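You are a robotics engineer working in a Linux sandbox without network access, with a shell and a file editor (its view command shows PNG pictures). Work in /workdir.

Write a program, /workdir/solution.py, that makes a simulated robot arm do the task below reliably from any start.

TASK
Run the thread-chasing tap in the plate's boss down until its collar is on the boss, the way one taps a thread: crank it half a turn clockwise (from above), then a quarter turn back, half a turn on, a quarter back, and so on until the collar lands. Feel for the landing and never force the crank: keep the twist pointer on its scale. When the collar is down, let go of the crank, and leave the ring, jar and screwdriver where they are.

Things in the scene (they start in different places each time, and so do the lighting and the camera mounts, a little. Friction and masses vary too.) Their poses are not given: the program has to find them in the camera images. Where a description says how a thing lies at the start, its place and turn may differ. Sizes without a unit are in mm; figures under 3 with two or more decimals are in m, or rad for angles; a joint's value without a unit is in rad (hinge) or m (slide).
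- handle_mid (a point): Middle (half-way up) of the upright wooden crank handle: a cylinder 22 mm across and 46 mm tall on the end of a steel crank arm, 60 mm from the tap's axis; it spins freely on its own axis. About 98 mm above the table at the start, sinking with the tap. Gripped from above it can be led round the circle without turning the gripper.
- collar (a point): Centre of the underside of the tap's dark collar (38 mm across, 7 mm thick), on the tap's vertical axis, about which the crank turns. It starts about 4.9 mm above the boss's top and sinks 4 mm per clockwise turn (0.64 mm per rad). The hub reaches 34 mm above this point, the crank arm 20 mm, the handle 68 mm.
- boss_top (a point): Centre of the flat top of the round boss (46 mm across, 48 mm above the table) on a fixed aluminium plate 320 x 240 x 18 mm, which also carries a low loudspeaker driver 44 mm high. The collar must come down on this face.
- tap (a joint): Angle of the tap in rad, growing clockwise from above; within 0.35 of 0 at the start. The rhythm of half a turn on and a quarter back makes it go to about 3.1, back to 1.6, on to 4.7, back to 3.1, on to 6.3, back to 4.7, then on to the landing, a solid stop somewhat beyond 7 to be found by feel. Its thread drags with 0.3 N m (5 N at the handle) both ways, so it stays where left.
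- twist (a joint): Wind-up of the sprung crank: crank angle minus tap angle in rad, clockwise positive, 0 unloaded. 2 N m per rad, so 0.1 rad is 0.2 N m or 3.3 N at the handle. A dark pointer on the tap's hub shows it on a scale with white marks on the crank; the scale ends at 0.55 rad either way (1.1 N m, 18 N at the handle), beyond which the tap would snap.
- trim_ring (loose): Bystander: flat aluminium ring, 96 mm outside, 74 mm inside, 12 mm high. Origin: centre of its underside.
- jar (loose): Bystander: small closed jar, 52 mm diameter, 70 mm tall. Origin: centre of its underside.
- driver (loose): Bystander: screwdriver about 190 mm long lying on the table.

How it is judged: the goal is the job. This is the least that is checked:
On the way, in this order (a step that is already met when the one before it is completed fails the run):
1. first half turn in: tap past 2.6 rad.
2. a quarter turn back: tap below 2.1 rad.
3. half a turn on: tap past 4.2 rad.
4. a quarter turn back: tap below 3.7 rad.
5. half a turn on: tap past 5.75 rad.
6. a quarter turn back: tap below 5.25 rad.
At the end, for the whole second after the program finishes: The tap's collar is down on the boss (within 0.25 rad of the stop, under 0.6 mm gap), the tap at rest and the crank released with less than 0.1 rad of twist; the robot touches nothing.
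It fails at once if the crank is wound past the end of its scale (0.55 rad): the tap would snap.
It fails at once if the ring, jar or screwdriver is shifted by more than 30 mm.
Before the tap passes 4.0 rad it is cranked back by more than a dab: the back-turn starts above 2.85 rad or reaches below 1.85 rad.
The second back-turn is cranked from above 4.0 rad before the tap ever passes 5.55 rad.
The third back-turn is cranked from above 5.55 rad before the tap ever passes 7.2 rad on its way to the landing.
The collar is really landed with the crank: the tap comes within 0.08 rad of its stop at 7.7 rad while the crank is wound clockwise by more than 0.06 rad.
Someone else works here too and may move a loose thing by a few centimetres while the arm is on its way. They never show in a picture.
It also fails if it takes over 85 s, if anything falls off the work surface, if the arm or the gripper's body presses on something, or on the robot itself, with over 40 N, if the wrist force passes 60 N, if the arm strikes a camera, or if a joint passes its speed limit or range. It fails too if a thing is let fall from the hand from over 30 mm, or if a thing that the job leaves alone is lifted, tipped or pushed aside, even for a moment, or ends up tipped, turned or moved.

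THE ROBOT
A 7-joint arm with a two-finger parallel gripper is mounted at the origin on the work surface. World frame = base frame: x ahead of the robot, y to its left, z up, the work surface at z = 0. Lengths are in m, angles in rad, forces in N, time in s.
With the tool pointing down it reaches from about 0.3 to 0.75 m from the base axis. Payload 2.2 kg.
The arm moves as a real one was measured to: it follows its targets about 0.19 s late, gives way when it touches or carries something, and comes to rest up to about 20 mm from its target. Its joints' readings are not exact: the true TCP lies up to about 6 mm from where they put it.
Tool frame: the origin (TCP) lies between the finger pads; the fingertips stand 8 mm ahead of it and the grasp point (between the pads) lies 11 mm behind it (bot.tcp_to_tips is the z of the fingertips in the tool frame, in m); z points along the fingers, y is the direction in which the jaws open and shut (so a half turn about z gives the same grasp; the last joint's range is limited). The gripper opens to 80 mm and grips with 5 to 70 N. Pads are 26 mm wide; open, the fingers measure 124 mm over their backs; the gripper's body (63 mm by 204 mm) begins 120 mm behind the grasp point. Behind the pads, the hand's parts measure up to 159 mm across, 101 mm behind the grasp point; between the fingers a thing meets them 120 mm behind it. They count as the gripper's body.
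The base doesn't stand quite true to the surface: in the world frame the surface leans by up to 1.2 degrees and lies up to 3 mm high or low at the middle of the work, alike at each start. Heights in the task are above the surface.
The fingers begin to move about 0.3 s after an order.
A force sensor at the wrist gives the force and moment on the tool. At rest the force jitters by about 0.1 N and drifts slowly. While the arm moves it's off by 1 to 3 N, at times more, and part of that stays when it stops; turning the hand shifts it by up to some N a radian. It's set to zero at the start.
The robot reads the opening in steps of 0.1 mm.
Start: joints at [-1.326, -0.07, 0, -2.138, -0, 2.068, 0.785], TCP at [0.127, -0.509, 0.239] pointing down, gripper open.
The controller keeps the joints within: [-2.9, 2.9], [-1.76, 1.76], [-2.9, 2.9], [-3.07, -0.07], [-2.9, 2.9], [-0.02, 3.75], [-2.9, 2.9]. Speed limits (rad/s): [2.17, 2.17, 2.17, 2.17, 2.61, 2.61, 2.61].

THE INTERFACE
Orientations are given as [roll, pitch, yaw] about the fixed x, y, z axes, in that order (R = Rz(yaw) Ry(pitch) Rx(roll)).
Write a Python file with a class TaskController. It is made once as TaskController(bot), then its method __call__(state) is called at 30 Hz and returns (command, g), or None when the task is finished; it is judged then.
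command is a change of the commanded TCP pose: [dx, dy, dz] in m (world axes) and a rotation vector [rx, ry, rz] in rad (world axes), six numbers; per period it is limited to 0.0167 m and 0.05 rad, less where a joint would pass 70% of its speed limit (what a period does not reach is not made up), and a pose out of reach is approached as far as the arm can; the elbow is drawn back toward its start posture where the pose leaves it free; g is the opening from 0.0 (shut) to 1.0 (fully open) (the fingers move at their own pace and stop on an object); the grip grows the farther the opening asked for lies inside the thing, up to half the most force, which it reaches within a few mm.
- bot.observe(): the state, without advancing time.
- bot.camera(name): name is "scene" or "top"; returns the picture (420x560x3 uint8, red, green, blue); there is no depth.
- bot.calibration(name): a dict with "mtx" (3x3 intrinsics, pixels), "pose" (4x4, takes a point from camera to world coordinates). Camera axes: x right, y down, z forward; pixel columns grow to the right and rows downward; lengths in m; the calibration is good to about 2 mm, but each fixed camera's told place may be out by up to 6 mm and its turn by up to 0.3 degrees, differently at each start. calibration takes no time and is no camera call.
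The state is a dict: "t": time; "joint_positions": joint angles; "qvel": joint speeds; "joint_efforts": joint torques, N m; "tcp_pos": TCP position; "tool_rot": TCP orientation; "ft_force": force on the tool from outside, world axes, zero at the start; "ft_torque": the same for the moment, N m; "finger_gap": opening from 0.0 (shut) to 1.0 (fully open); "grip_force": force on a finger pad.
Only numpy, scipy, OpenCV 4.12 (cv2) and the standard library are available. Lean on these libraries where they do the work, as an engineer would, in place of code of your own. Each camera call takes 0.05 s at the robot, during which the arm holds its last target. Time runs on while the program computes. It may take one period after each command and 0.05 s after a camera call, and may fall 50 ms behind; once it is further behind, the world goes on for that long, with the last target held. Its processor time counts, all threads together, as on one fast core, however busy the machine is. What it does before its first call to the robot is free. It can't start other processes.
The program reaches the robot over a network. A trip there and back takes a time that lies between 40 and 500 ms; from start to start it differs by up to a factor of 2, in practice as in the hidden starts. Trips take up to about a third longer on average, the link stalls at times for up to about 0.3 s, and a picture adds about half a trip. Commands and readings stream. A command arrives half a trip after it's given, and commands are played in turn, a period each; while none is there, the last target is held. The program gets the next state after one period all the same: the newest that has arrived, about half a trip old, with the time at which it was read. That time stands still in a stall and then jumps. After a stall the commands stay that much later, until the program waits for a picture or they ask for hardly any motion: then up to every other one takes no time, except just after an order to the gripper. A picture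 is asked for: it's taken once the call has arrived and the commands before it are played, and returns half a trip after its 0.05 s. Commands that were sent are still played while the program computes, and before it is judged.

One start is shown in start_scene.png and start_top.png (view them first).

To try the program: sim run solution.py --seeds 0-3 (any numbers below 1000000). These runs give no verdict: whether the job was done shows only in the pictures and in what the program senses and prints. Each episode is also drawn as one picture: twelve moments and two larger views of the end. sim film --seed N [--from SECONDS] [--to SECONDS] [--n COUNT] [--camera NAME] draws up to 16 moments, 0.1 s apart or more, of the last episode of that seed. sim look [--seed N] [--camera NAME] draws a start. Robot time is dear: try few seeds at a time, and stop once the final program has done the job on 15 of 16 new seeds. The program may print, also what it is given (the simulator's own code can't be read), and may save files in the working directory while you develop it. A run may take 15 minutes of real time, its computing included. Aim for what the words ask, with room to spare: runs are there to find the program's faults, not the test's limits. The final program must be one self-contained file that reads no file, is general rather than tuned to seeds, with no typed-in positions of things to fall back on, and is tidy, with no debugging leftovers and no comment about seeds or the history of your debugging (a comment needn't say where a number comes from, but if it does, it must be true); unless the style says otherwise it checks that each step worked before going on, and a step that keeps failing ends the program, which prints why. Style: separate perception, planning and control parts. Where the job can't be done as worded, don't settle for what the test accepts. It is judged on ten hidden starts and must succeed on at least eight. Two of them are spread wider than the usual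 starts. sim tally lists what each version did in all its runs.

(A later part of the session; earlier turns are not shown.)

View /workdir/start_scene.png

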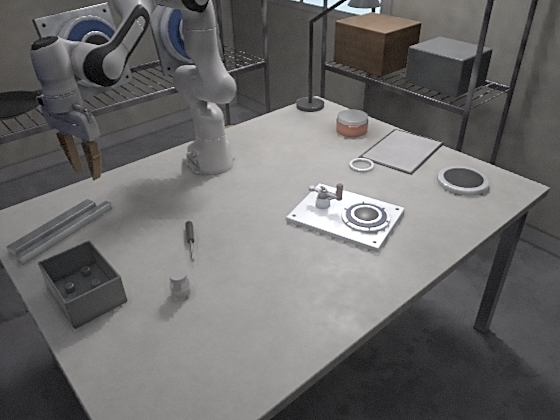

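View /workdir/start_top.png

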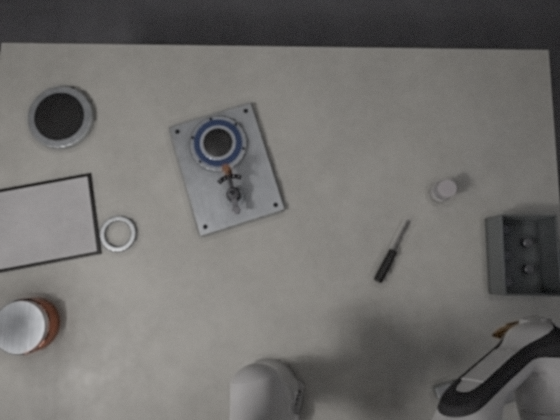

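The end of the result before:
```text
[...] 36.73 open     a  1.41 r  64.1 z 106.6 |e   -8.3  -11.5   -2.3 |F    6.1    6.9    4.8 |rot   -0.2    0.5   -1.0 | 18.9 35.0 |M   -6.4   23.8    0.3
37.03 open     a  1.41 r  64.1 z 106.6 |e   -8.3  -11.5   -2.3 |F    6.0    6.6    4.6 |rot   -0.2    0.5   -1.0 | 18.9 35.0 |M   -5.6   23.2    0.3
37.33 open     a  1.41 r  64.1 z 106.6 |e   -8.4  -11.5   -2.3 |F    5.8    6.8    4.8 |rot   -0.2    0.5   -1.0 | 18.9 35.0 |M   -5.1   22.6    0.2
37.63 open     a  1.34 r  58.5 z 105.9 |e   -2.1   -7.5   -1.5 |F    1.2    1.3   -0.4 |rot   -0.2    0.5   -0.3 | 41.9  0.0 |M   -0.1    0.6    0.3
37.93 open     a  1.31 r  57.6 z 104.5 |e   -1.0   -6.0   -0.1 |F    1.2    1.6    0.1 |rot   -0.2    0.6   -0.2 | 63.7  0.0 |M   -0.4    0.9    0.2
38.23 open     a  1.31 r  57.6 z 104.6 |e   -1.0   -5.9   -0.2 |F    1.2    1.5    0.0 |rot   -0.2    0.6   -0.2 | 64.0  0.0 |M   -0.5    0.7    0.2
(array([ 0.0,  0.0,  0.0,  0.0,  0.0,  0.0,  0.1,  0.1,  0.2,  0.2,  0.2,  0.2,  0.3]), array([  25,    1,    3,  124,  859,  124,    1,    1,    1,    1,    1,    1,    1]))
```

```bash
cd /workdir; sed -e '/^from scipy/d' percep.py > solution.py; cat >> solution.py <<'E'

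# --------------------------------------------------------------------------
# Planning
# --------------------------------------------------------------------------

HOVER_HEIGHT = HANDLE_TOP + 0.045
PROBE_HEIGHT = HANDLE_TOP - 0.010   # TCP heights that keep the fingertips above the hub
GRIP_HEIGHT = HANDLE_TOP - 0.015
CLEAR_OPENING = 0.068

# Tap angles at which the crank reverses: half a turn on, a quarter back.
REVERSALS = np.pi * np.array([1.0, 0.5, 1.5, 1.0, 2.0, 1.5])
LANDING_FROM = 7.0   # the stop lies somewhat beyond this tap angle
LANDING_BY = 8.5


@dataclass
class GraspPlan:
    """Two grasps at right angles; each centres the hand along its jaws."""
    handle: np.ndarray
    heading: float      # from the tap's axis to the handle
    probe_yaw: float    # jaws along the crank arm
    grip_yaw: float     # jaws across it

    def probe_spots(self):
        """Where to feel for the handle: as seen, then to either side."""
        across = unit(self.heading + np.pi / 2)
        return [self.handle + shift * across for shift in (0.0, 0.015, -0.015)]


def plan_grasp(sighting):
    heading = sighting.zero_heading - sighting.tap_angle
    handle = sighting.axis + CRANK_RADIUS * unit(heading)
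    bearing = np.arctan2(handle[1], handle[0])

    def easiest(yaw):
        """Of two equivalent yaws, the one that turns the last joint least."""
        return bearing + wrap(2 * (yaw - bearing)) / 2

    return GraspPlan(handle, heading, easiest(heading + np.pi / 2), easiest(heading))


def plan_swing(start, start_yaw, goal, goal_yaw):
    """Poses, one per period, of a smooth swing about the robot's base."""
    def cylindrical(p, yaw):
        return np.array([np.hypot(p[0], p[1]), np.arctan2(p[1], p[0]), p[2], yaw])

    a, b = cylindrical(start, start_yaw), cylindrical(goal, goal_yaw)
    change = b - a
    wrist_turn = change[3] - change[1]
    mean_speeds = np.array([0.15, 0.5, 0.08, 0.9, 0.9])
    duration = max(0.5, np.max(np.abs([*change, wrist_turn]) / mean_speeds))
    for phase in np.linspace(0, np.pi, int(duration / DT) + 2)[1:]:
        radius, bearing, height, yaw = a + change * (1 - np.cos(phase)) / 2
        yield np.array([*radius * unit(bearing), height]), yaw


# --------------------------------------------------------------------------
# Control. Motions are generators that yield once per period.
# --------------------------------------------------------------------------

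def periods(seconds):
    return range(round(seconds / DT))


class Arm:
    """The commanded pose, the latest readings and the free-space motions."""

    MAX_STEP = 0.015
    BUMP_FORCE = 10.0

    def __init__(self, state):
        self.state = state
        self.target = np.array(state["tcp_pos"])
        self.yaw = state["tool_rot"][2]
        self.opening = MAX_OPENING
        self._sent = np.append(self.target, self.yaw)
        self._forces = deque([state["ft_force"]], maxlen=5)
        self._force_zero = np.zeros(3)
        self._repeats = 0

    def read(self, state):
        self._repeats = 0 if state["t"] > self.state["t"] else self._repeats + 1
        if self._repeats == 0:
            self._forces.append(state["ft_force"])
        self.state = state

    def command(self):
        """The change since the last command, and the gripper's order."""
        change = np.append(self.target, self.yaw) - self._sent
        change[:3] *= self.MAX_STEP / max(np.linalg.norm(change[:3]), self.MAX_STEP)
        self._sent += change
        return np.array([*change[:3], 0.0, 0.0, change[3]]), self.opening / MAX_OPENING

    @property
    def position(self):
        return np.array(self.state["tcp_pos"])

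    @property
    def force(self):
        return np.mean(self._forces, axis=0) - self._force_zero

    @property
    def gap(self):
        return self.state["finger_gap"] * MAX_OPENING

    @property
    def link_stalled(self):
        return self._repeats > 0

    @property
    def holds_handle(self):
        return abs(self.gap - HANDLE_DIAMETER) < 0.007 and self.state["grip_force"] > 10

    def zero_force(self):
        self._force_zero = np.mean(self._forces, axis=0)

    def wait(self, seconds):
        for _ in periods(seconds):
            yield
            while self.link_stalled:
                yield

    def swing(self, goal, yaw):
        for self.target, self.yaw in plan_swing(self.target, self.yaw, goal, yaw):
            yield

    def settle(self, goal, tolerance):
        """Walk the target until the measured TCP is at the goal; True if it got there.

        The arm sticks short of its target, so the error is integrated. The
        motion is given up if the hand bumps into something.
        """
        force_before = self.force
        steady = 0
        for _ in periods(6.0):
            if np.linalg.norm(self.force - force_before) > self.BUMP_FORCE:
                return False
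            error = goal - self.position
            distance = np.linalg.norm(error)
            if not self.link_stalled:
                steady = steady + 1 if distance < tolerance else 0
                if steady * DT > 0.25:
                    return True
                if distance > 0.7 * tolerance:
                    speed = np.clip(1.4 * distance, 0.008, 0.045)
                    self.target = self.target + error / distance * speed * DT
            yield
        return np.linalg.norm(goal - self.position) < 2 * tolerance

    def close(self):
        """Shut the jaws; True if they hold something as thick as the handle."""
        self.opening = 0.0
        for _ in periods(2.5):
            yield
            if self.state["grip_force"] > 25 or self.gap < 0.003:
                break
        yield from self.wait(0.4)
        return self.holds_handle

    def open(self):
        self.opening = CLEAR_OPENING
        for _ in periods(3.0):
            yield
            if self.gap > CLEAR_OPENING - 0.006:
                return
        raise StepFailed("the gripper does not open")

    def rise(self):
        lift = np.array([0.0, 0.0, max(0.0, HOVER_HEIGHT + 0.01 - self.position[2])])
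        yield from self.swing(self.target + lift, self.yaw)
        yield from self.wait(0.6)


class Crank:
    """Tracks the gripped crank and leads it round with the compliant arm.

    Angles and loads are positive clockwise. The arm's target lies on the
    circle's tangent at the handle, so that it pulls the crank round without
    pulling on its axis.
    """

    STROKE_SPEED = 0.65     # rad/s
    FEEL_SPEED = 0.2
    LOAD_LIMIT = 12.5       # N; the scale ends at 18
    LANDING_RISE = 4.0      # N above the thread's drag
    SLACK_LOAD = 1.5
    GIVE = 0.0005           # m/s per N of radial or vertical force
    COMMAND_DELAY = 0.15    # s

    def __init__(self, arm, sighting):
        self.arm = arm
        self.zero_heading = sighting.zero_heading
        self.angle = sighting.tap_angle
        self.angle += self.load * TWIST_PER_NEWTON
        self.axis = arm.position[:2] - CRANK_RADIUS * self.outward(self.angle)
        self.axis_covariance = np.eye(2) * 0.004 ** 2
        self.fitted_at = np.inf
        self.drive_angle = self.angle + (
            (arm.target - arm.position)[:2] @ self.forward(self.angle) / CRANK_RADIUS)
        self.height_at_zero = arm.target[2] + SINK_PER_RAD * self.angle
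        self.relief = np.zeros(3)
        self.speed = 0.0

    def outward(self, angle):
        return unit(self.zero_heading - angle)

    def forward(self, angle):
        return unit(self.zero_heading - angle - np.pi / 2)

    @property
    def load(self):
        """Force with which the hand winds the crank."""
        return -self.arm.force[:2] @ self.forward(self.angle)

    @property
    def tap_angle(self):
        return self.angle - self.load * TWIST_PER_NEWTON

    def track(self):
        """Update the crank's angle, and its axis from the circle the hand is led on."""
        spoke = self.arm.position[:2] - self.axis
        miss = np.linalg.norm(spoke) - CRANK_RADIUS
        if not self.arm.holds_handle or abs(miss) > 0.015:
            raise StepFailed("the handle slipped out of the grip")
        self.angle += wrap(self.zero_heading - np.arctan2(spoke[1], spoke[0]) - self.angle)
        if abs(self.angle - self.fitted_at) > 0.05:
            self.fitted_at = self.angle
            normal = self.outward(self.angle)
            spread = self.axis_covariance + np.eye(2) * 0.0001 ** 2
            gain = spread @ normal / (normal @ spread @ normal + 0.002 ** 2)
            self.axis = self.axis + gain * miss
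            self.axis_covariance = spread - np.outer(gain, normal @ spread)

    def drive(self, speed):
        """One period of cranking. Nothing moves on while the readings are stale."""
        self.track()
        if not self.arm.link_stalled:
            self.speed += np.clip(speed - self.speed, -3.0 * DT, 3.0 * DT)
            self.drive_angle += self.speed * DT
            forward = np.append(self.forward(self.angle), 0.0)
            self.relief += (self.arm.force + self.load * forward) * self.GIVE * DT
            self.relief = np.clip(self.relief, -0.015, 0.015)
            soon = self.angle + self.speed * self.COMMAND_DELAY
            spot = self.axis + CRANK_RADIUS * (
                self.outward(soon) + (self.drive_angle - soon) * self.forward(soon))
            height = self.height_at_zero - SINK_PER_RAD * soon
            self.arm.target = np.append(spot, height) + self.relief
        yield

    def hold(self, seconds):
        for _ in periods(seconds):
            yield from self.drive(0.0)
            while self.arm.link_stalled:
                yield

    def turn_to(self, goal):
        """Crank the tap to an angle; returns the drag felt toward the end."""
        sense = np.sign(goal - self.tap_angle)
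        loads = deque([sense * self.load], maxlen=45)
        for _ in periods(4.0 + 2 * abs(goal - self.tap_angle) / self.STROKE_SPEED):
            remaining = sense * (goal - self.tap_angle)
            if remaining < 0.05:
                return np.median(loads)
            loads.append(sense * self.load)
            speed = np.clip(1.6 * remaining, self.FEEL_SPEED, self.STROKE_SPEED)
            if loads[-1] > self.LOAD_LIMIT:
                speed = -self.FEEL_SPEED
            yield from self.drive(sense * speed)
        raise StepFailed(f"the tap sticks at {self.tap_angle:.2f} rad on its way to {goal:.2f}")

    def land(self, drag):
        """Creep on until the crank winds up well beyond the drag, and stays so at rest."""
        landed_load = min(drag + self.LANDING_RISE, self.LOAD_LIMIT)
        for _ in periods(12.0):
            if self.load > landed_load:
                yield from self.hold(0.6)
                if self.load > landed_load - 0.25 * self.LANDING_RISE:
                    return self.tap_angle
            if self.tap_angle > LANDING_BY:
                break
            yield from self.drive(self.FEEL_SPEED)
        raise StepFailed(f"no landing was felt up to {self.tap_angle:.2f} rad")

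    def unwind(self):
        """Let the crank's spring go slack without turning the tap."""
        for _ in periods(6.0):
            if abs(self.load) < self.SLACK_LOAD:
                yield from self.hold(0.4)
                return
            yield from self.drive(-np.sign(self.load) * np.clip(0.06 * abs(self.load), 0.15, 0.4))
        raise StepFailed("the crank does not go slack")


class TaskController:
    def __init__(self, bot):
        self.bot = bot
        self.arm = None
        self.crank = None
        self.job = self.run()

    def __call__(self, state):
        if self.arm is None:
            self.arm = Arm(state)
        self.arm.read(state)
        try:
            next(self.job)
        except StopIteration:
            return None
        return self.arm.command()

    def run(self):
        try:
            sighting = self.look()
            yield from self.take_handle(plan_grasp(sighting))
            self.crank = Crank(self.arm, sighting)
            yield from self.run_tap_down()
            yield from self.let_go()
            print("Done: the collar is down and the crank is released.")
        except StepFailed as failure:
            print(f"Stopped: {failure}.")
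            yield from self.back_out()

    def look(self):
        for tries_left in (2, 1, 0):
            try:
                return sight_tap(self.bot.camera("top"), self.bot.calibration("top"))
            except StepFailed:
                if not tries_left:
                    raise

    def take_handle(self, plan):
        arm = self.arm
        arm.opening = CLEAR_OPENING
        for spot in plan.probe_spots():
            if (yield from self.probe(spot, plan.probe_yaw)):
                if (yield from self.grip(arm.position[:2], plan.grip_yaw)):
                    return
            yield from arm.open()
            yield from arm.rise()
        raise StepFailed("the handle could not be gripped")

    def probe(self, spot, yaw):
        """Pinch the handle along the crank arm, which draws the hand onto its circle."""
        arm = self.arm
        hover = np.append(spot, HOVER_HEIGHT)
        yield from arm.swing(hover, yaw)
        yield from arm.wait(0.3)
        return ((yield from arm.settle(hover, 0.006))
                and (yield from arm.settle(np.append(spot, PROBE_HEIGHT), 0.003))
                and (yield from arm.close()))

    def grip(self, spot, yaw):
        """Regrip at right angles, so that the handle lies in the middle of the pads."""
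        arm = self.arm
        yield from arm.open()
        yield from arm.swing(arm.target + [0.0, 0.0, GRIP_HEIGHT - arm.position[2]], yaw)
        yield from arm.wait(0.3)
        if not (yield from arm.settle(np.append(spot, GRIP_HEIGHT), 0.003)):
            return False
        yield from arm.wait(0.2)
        arm.zero_force()
        return (yield from arm.close())

    def run_tap_down(self):
        crank = self.crank
        for goal in REVERSALS:
            yield from crank.turn_to(goal)
            print(f"Reversing at {crank.tap_angle:.2f} rad.")
        drag = yield from crank.turn_to(LANDING_FROM)
        for _ in range(2):
            stop = yield from crank.land(drag)
            print(f"Landing felt at {stop:.2f} rad: {crank.load:.1f} N against {drag:.1f} N of drag.")
            yield from crank.unwind()
            if crank.tap_angle > stop - 0.1:
                return
        raise StepFailed("the tap turns back whenever the crank is unwound")

    def let_go(self):
        self.crank = None
        yield from self.arm.open()
        yield from self.arm.rise()
        if self.arm.position[2] < HANDLE_TOP + 0.02:
            raise StepFailed("the hand did not come clear of the handle")

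    def back_out(self):
        """After a failure, leave the crank unloaded and the hand clear of it."""
        try:
            if self.crank is not None and self.arm.holds_handle:
                yield from self.crank.unwind()
        except StepFailed as failure:
            print(f"While backing out: {failure}.")
        try:
            yield from self.let_go()
        except StepFailed as failure:
            print(f"While backing out: {failure}.")
E
cat > hook.py <<'E'

import pickle, sys
_Base=TaskController
class TaskController(_Base):
    def __init__(s,bot):
        super().__init__(bot); s.log=[]; s.pics=[]
    def look(s):
        s.S=super().look(); return s.S
    def __call__(s,st):
        r=super().__call__(st); c=s.crank
        g=s.job; names=[]
        while g is not None and hasattr(g,'gi_code'): names.append(g.gi_code.co_name); g=g.gi_yieldfrom
        d=dict(st,tag='/'.join(names[2:4] or names[1:]),cmd=s.arm.target.copy(),F=s.arm.force,yaw=s.arm.yaw)
        if c: d.update(angle=c.angle,tap=c.tap_angle,load=c.load,axis=c.axis.copy(),drive=c.drive_angle,relief=c.relief.copy(),Fr=s.arm.force[:2]@c.outward(c.angle))
        s.log.append(d)
        if r is None:
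            name='%.0f_%.0f'%tuple(s.S.axis*1e3); print('log',name)
            pics={n:(s.bot.camera(n),s.bot.calibration(n)) for n in('scene',)}
            pickle.dump((vars(s.S),s.log,pics),open(f'/workdir/data/log_{name}.pkl','wb'))
        return r
E
cat > an.py <<'E'
import pickle,sys,numpy as np,cv2,glob,os
fs=[f'data/log_{n}.pkl' for n in sys.argv[1:]]
rows=[]
for f in fs:
    S,L,pics=pickle.load(open(f,'rb')); print('==',f,S)
    prev=None;out=[]
    for l in L:
        if l['tag']!=prev: prev=l['tag']; out.append(f"{l['t']:.1f} {prev}")
    print(' | '.join(out))
    C=[l for l in L if 'angle' in l]
    if not C: continue
    A=lambda k:np.array([l[k] for l in C]); t=A('t'); tap=A('tap')
    miss=(np.linalg.norm(A('tcp_pos')[:,:2]-A('axis'),axis=1)-.06)*1e3
    print('axis-cam',((C[-1]['axis']-S['axis'])*1e3).round(1),'axis moved',((C[-1]['axis']-C[0]['axis'])*1e3).round(1),'maxload %.1f min %.1f Fr %.1f Fz %.1f miss %.1f gap %.1f..%.1f'%(A('load').max(),A('load').min(),abs(A('Fr')).max(),abs(A('F')[:,2]).max(),abs(miss).max(),A('finger_gap').min()*80,A('finger_gap').max()*80),'max crank %.2f end crank %.2f load %.1f z %.1f %.1f'%(A('angle').max(),C[-1]['angle'],C[-1]['load'],C[0]['tcp_pos'][2]*1e3,C[-1]['tcp_pos'][2]*1e3))
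    im=np.full((330,1600,3),255,'u1')
    def pl(x,y,col): cv2.polylines(im,[np.c_[x,165-y*10].astype('i4')],False,col,1,cv2.LINE_AA)
    for v in range(-15,16,5): pl(np.array([0,1600]),np.array([v,v]),(210,)*3)
    x=(t-t[0])*20
    pl(x,A('load'),(0,0,255)); pl(x,A('Fr'),(0,160,0)); pl(x,A('F')[:,2],(255,0,0)); pl(x,tap*2,(0,0,0)); pl(x,miss,(200,0,200))
    m=(A('angle')>6.5); x=1200+(A('angle')[m]-6.5)*230; pl(x,A('load')[m],(0,0,255))
    for a in(7,7.7,7.85): pl(np.array([1200+(a-6.5)*230]*2),np.array([-15,15]),(180,)*3)
    cv2.putText(im,f,(5,15),0,.5,(0,0,0)); rows.append(im)
cv2.imwrite('a.png',np.vstack(rows))
E
cat solution.py hook.py > dev.py; sim run dev.py --seeds 0-1
```

```text
seed 0: ran (64.13 s, 0.07 s of it while the program computed)
  peaks (forces smoothed over 0.04 s; joint_speed as a share of its limit): {'wrist_N': 11.66, 'joint_speed': 0.52}
  printed:
    Reversing at 3.10 rad.
    Reversing at 1.61 rad.
    Reversing at 4.67 rad.
    Reversing at 3.19 rad.
    Reversing at 6.24 rad.
    Reversing at 4.76 rad.
    Landing felt at 7.75 rad: 10.7 N against 5.1 N of drag.
    Done: the collar is down and the crank is released.
    log 449_-145
seed 1: ran (63.32 s, 0.07 s of it while the program computed)
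  peaks (forces smoothed over 0.04 s; joint_speed as a share of its limit): {'wrist_N': 11.04, 'joint_speed': 0.52}
  printed:
    Reversing at 3.10 rad.
    Reversing at 1.61 rad.
    Reversing at 4.67 rad.
    Reversing at 3.18 rad.
    Reversing at 6.25 rad.
    Reversing at 4.75 rad.
    Landing felt at 7.75 rad: 10.3 N against 5.3 N of drag.
    Done: the collar is down and the crank is released.
    log 489_114
seed 0 drawn, picture: /workdir/pics/film_15_0.png
seed 1 drawn, picture: /workdir/pics/film_15_1.png
2 run
```

```bash
cd /workdir; python3 an.py 449_-145 489_114
```

View /workdir/a.png

View /workdir/pics/film_15_1.png

```text
== data/log_449_-145.pkl {'axis': array([ 0.44946015, -0.14469933]), 'zero_heading': np.float64(-0.6794217055611226), 'tap_angle': np.float64(-0.15739077247157374)}
0.0 probe/swing | 2.8 probe/wait | 3.1 probe/settle | 5.3 probe/close | 6.6 grip/open | 7.5 grip/swing | 9.3 grip/wait | 9.6 grip/settle | 10.8 grip/wait | 11.0 grip/close | 12.3 turn_to/drive | 52.3 land/drive | 56.8 land/hold | 57.4 unwind/drive | 59.6 unwind/hold | 60.0 open | 60.9 rise/swing | 61.9 rise/wait | 62.5 
axis-cam [-2.4 -4.1] axis moved [0.3 0.2] maxload 10.7 min -5.9 Fr 6.2 Fz 6.6 miss 1.4 gap 18.9..19.0 max crank 8.07 end crank 7.74 load 1.0 z 105.7 101.7
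== data/log_489_114.pkl {'axis': array([0.48896679, 0.11371315]), 'zero_heading': np.float64(0.6286200809353382), 'tap_angle': np.float64(-0.21884997602548628)}
0.0 probe/swing | 3.4 probe/wait | 3.7 probe/settle | 6.4 probe/close | 7.7 grip/open | 8.6 grip/swing | 10.4 grip/wait | 10.7 grip/settle | 11.4 grip/wait | 11.6 grip/close | 12.9 turn_to/drive | 50.7 land/drive | 55.8 land/hold | 56.4 unwind/drive | 58.9 unwind/hold | 59.3 open | 60.2 rise/swing | 61.1 rise/wait | 61.7 
axis-cam [  7.9 -11. ] axis moved [ 0.5 -0.6] maxload 10.3 min -6.0 Fr 5.1 Fz 5.7 miss 1.1 gap 18.7..18.9 max crank 8.06 end crank 7.74 load 0.6 z 105.4 101.4
```

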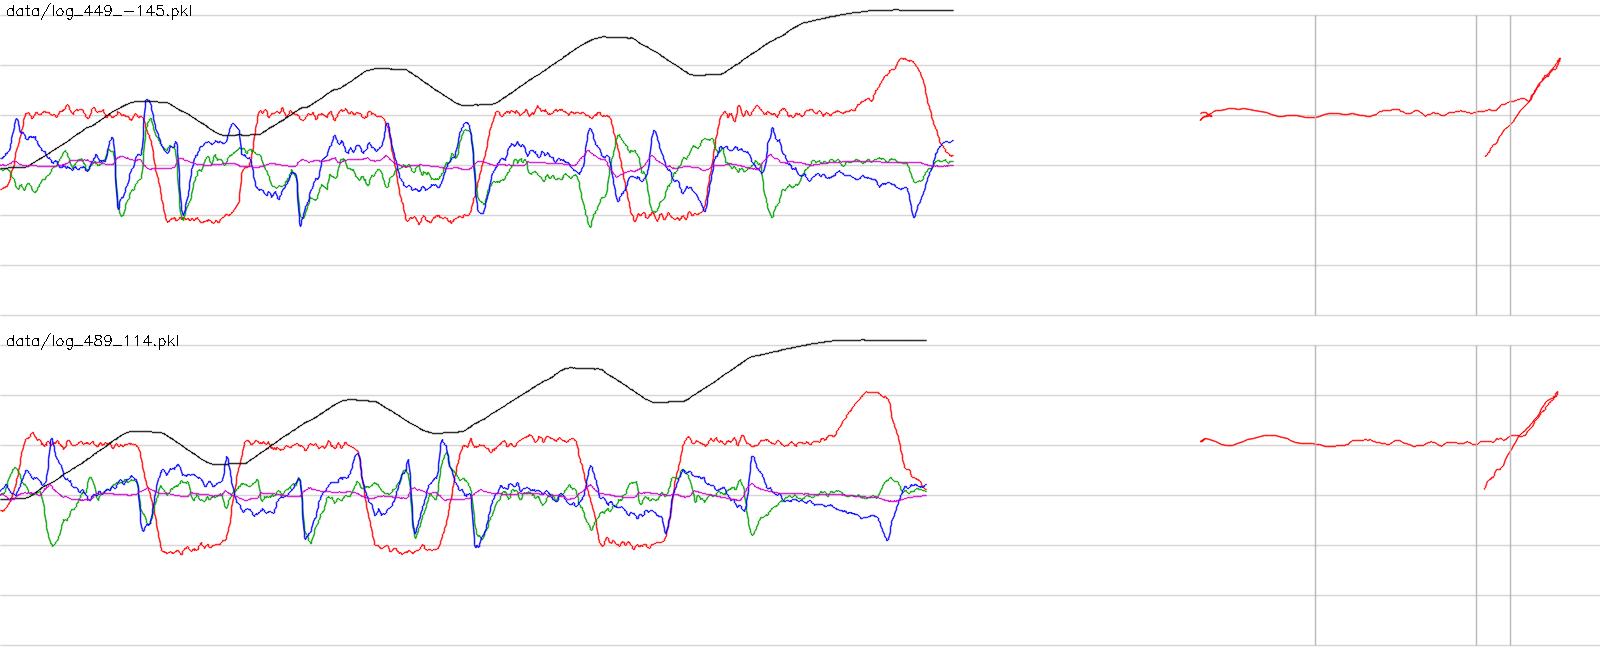

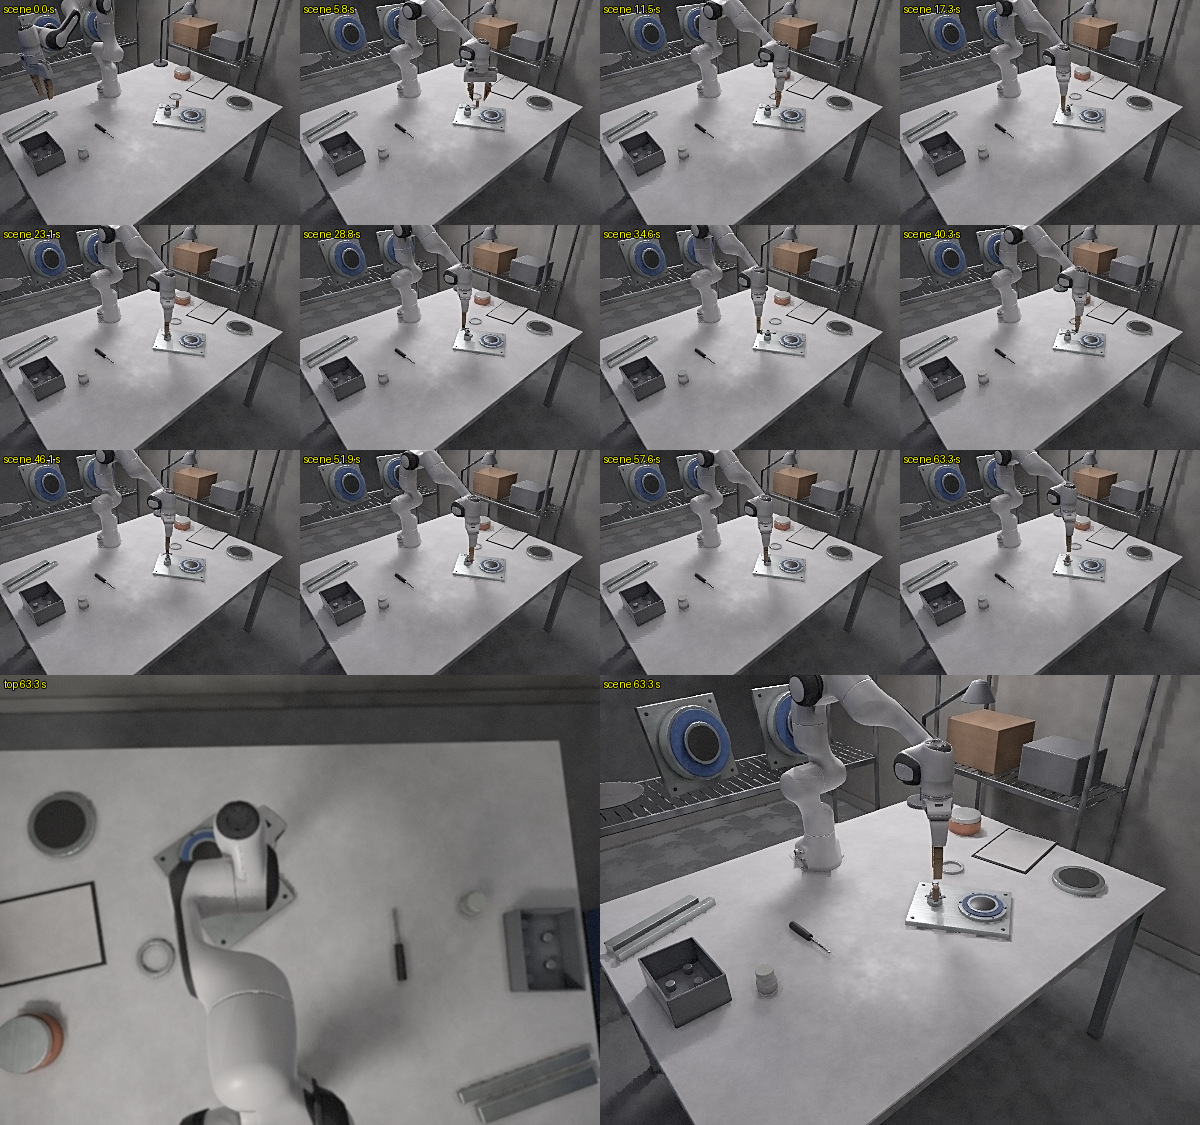

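```bash
cd /workdir; sim run dev.py --seeds 2-3 | grep -v Reversing;  sim run dev.py --seeds 8-9 | grep -v Reversing; python3 an.py $(ls -t data/log_* | head -4 | sed 's/.*log_//;s/.pkl//')
```

View /workdir/a.png

```text
seed 2: ran (63.18 s, 0.08 s of it while the program computed)
  peaks (forces smoothed over 0.04 s; joint_speed as a share of its limit): {'wrist_N': 11.39, 'joint_speed': 0.51}
  printed:
    Landing felt at 7.75 rad: 10.5 N against 5.3 N of drag.
    Done: the collar is down and the crank is released.
    log 534_47
seed 3: ran (61.44 s, 0.07 s of it while the program computed)
  peaks (forces smoothed over 0.04 s; joint_speed as a share of its limit): {'wrist_N': 10.51, 'joint_speed': 0.5}
  printed:
    Landing felt at 7.73 rad: 10.3 N against 5.3 N of drag.
    Done: the collar is down and the crank is released.
    log 624_-116
seed 2 drawn, picture: /workdir/pics/film_17_2.png
seed 3 drawn, picture: /workdir/pics/film_17_3.png
2 run
seed 8: ran (68.8 s, 0.09 s of it while the program computed)
  peaks (forces smoothed over 0.04 s; joint_speed as a share of its limit): {'wrist_N': 10.98, 'joint_speed': 0.53}
  printed:
    Landing felt at 7.75 rad: 10.1 N against 4.9 N of drag.
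    Done: the collar is down and the crank is released.
    log 447_84
seed 9: ran (65.33 s, 0.11 s of it while the program computed)
  peaks (forces smoothed over 0.04 s; joint_speed as a share of its limit): {'wrist_N': 10.65, 'joint_speed': 0.5}
  printed:
    Landing felt at 7.74 rad: 10.3 N against 5.2 N of drag.
    Done: the collar is down and the crank is released.
    log 653_68
seed 8 drawn, picture: /workdir/pics/film_19_8.png
seed 9 drawn, picture: /workdir/pics/film_19_9.png
2 run
== data/log_447_84.pkl {'axis': array([0.44697694, 0.08384246]), 'zero_heading': np.float64(0.4014967026585829), 'tap_angle': np.float64(0.06725703857763232)}
0.0 probe/swing | 3.2 probe/wait | 3.5 probe/settle | 9.0 probe/close | 10.6 grip/open | 11.7 grip/swing | 13.5 grip/wait | 13.8 grip/settle | 16.7 grip/wait | 16.9 grip/close | 18.3 turn_to/drive | 56.5 land/drive | 61.4 land/hold | 62.0 unwind/drive | 64.3 unwind/hold | 64.7 open | 65.6 rise/swing | 66.6 rise/wait | 67.2 
axis-cam [3.9 1.3] axis moved [0.2 0.4] maxload 10.2 min -6.0 Fr 6.4 Fz 6.8 miss 1.2 gap 18.9..18.9 max crank 8.06 end crank 7.74 load 0.8 z 105.5 101.6
== data/log_653_68.pkl {'axis': array([0.65334983, 0.06756905]), 'zero_heading': np.float64(0.3878886837094093), 'tap_angle': np.float64(-0.17554127404766007)}
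0.0 probe/swing | 3.1 probe/wait | 3.4 probe/settle | 5.5 probe/close | 6.9 grip/open | 7.8 grip/swing | 9.6 grip/wait | 9.9 grip/settle | 12.4 grip/wait | 12.6 grip/close | 14.0 turn_to/drive | 52.5 land/drive | 57.5 land/hold | 58.3 unwind/drive | 60.8 unwind/hold | 61.2 open | 62.1 rise/swing | 63.1 rise/wait | 63.7 
axis-cam [-2.6 -4. ] axis moved [-1.4  2.3] maxload 10.4 min -5.9 Fr 4.5 Fz 4.4 miss 1.3 gap 18.7..18.7 max crank 8.05 end crank 7.75 load 1.0 z 106.8 103.0
== data/log_534_47.pkl {'axis': array([0.53439384, 0.0465954 ]), 'zero_heading': np.float64(-0.5706599020694488), 'tap_angle': np.float64(-0.07560635719425024)}
0.0 probe/swing | 2.8 probe/wait | 3.1 probe/settle | 5.9 probe/close | 7.2 grip/open | 8.1 grip/swing | 9.8 grip/wait | 10.1 grip/settle | 10.4 grip/wait | 10.6 grip/close | 11.9 turn_to/drive | 51.1 land/drive | 55.9 land/hold | 56.5 unwind/drive | 58.8 unwind/hold | 59.2 open | 60.1 rise/swing | 61.0 rise/wait | 61.6 
axis-cam [-3.3 -4.1] axis moved [-0.3  0.1] maxload 10.6 min -6.1 Fr 4.7 Fz 5.2 miss 1.3 gap 18.9..18.9 max crank 8.07 end crank 7.75 load 0.9 z 105.6 102.1
== data/log_624_-116.pkl {'axis': array([ 0.6235986, -0.1155927]), 'zero_heading': np.float64(0.11715909733841039), 'tap_angle': np.float64(0.11347354831667555)}
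0.0 probe/swing | 2.4 probe/wait | 2.8 probe/settle | 5.0 probe/close | 6.3 grip/open | 7.2 grip/swing | 9.0 grip/wait | 9.3 grip/settle | 9.8 grip/wait | 10.1 grip/close | 11.4 turn_to/drive | 48.8 land/drive | 53.9 land/hold | 54.5 unwind/drive | 57.0 unwind/hold | 57.5 open | 58.3 rise/swing | 59.3 rise/wait | 59.9 
axis-cam [2.  0.4] axis moved [-0.3  2.2] maxload 10.4 min -6.0 Fr 4.4 Fz 4.6 miss 1.3 gap 18.9..18.9 max crank 8.04 end crank 7.74 load 0.9 z 104.2 100.6
```

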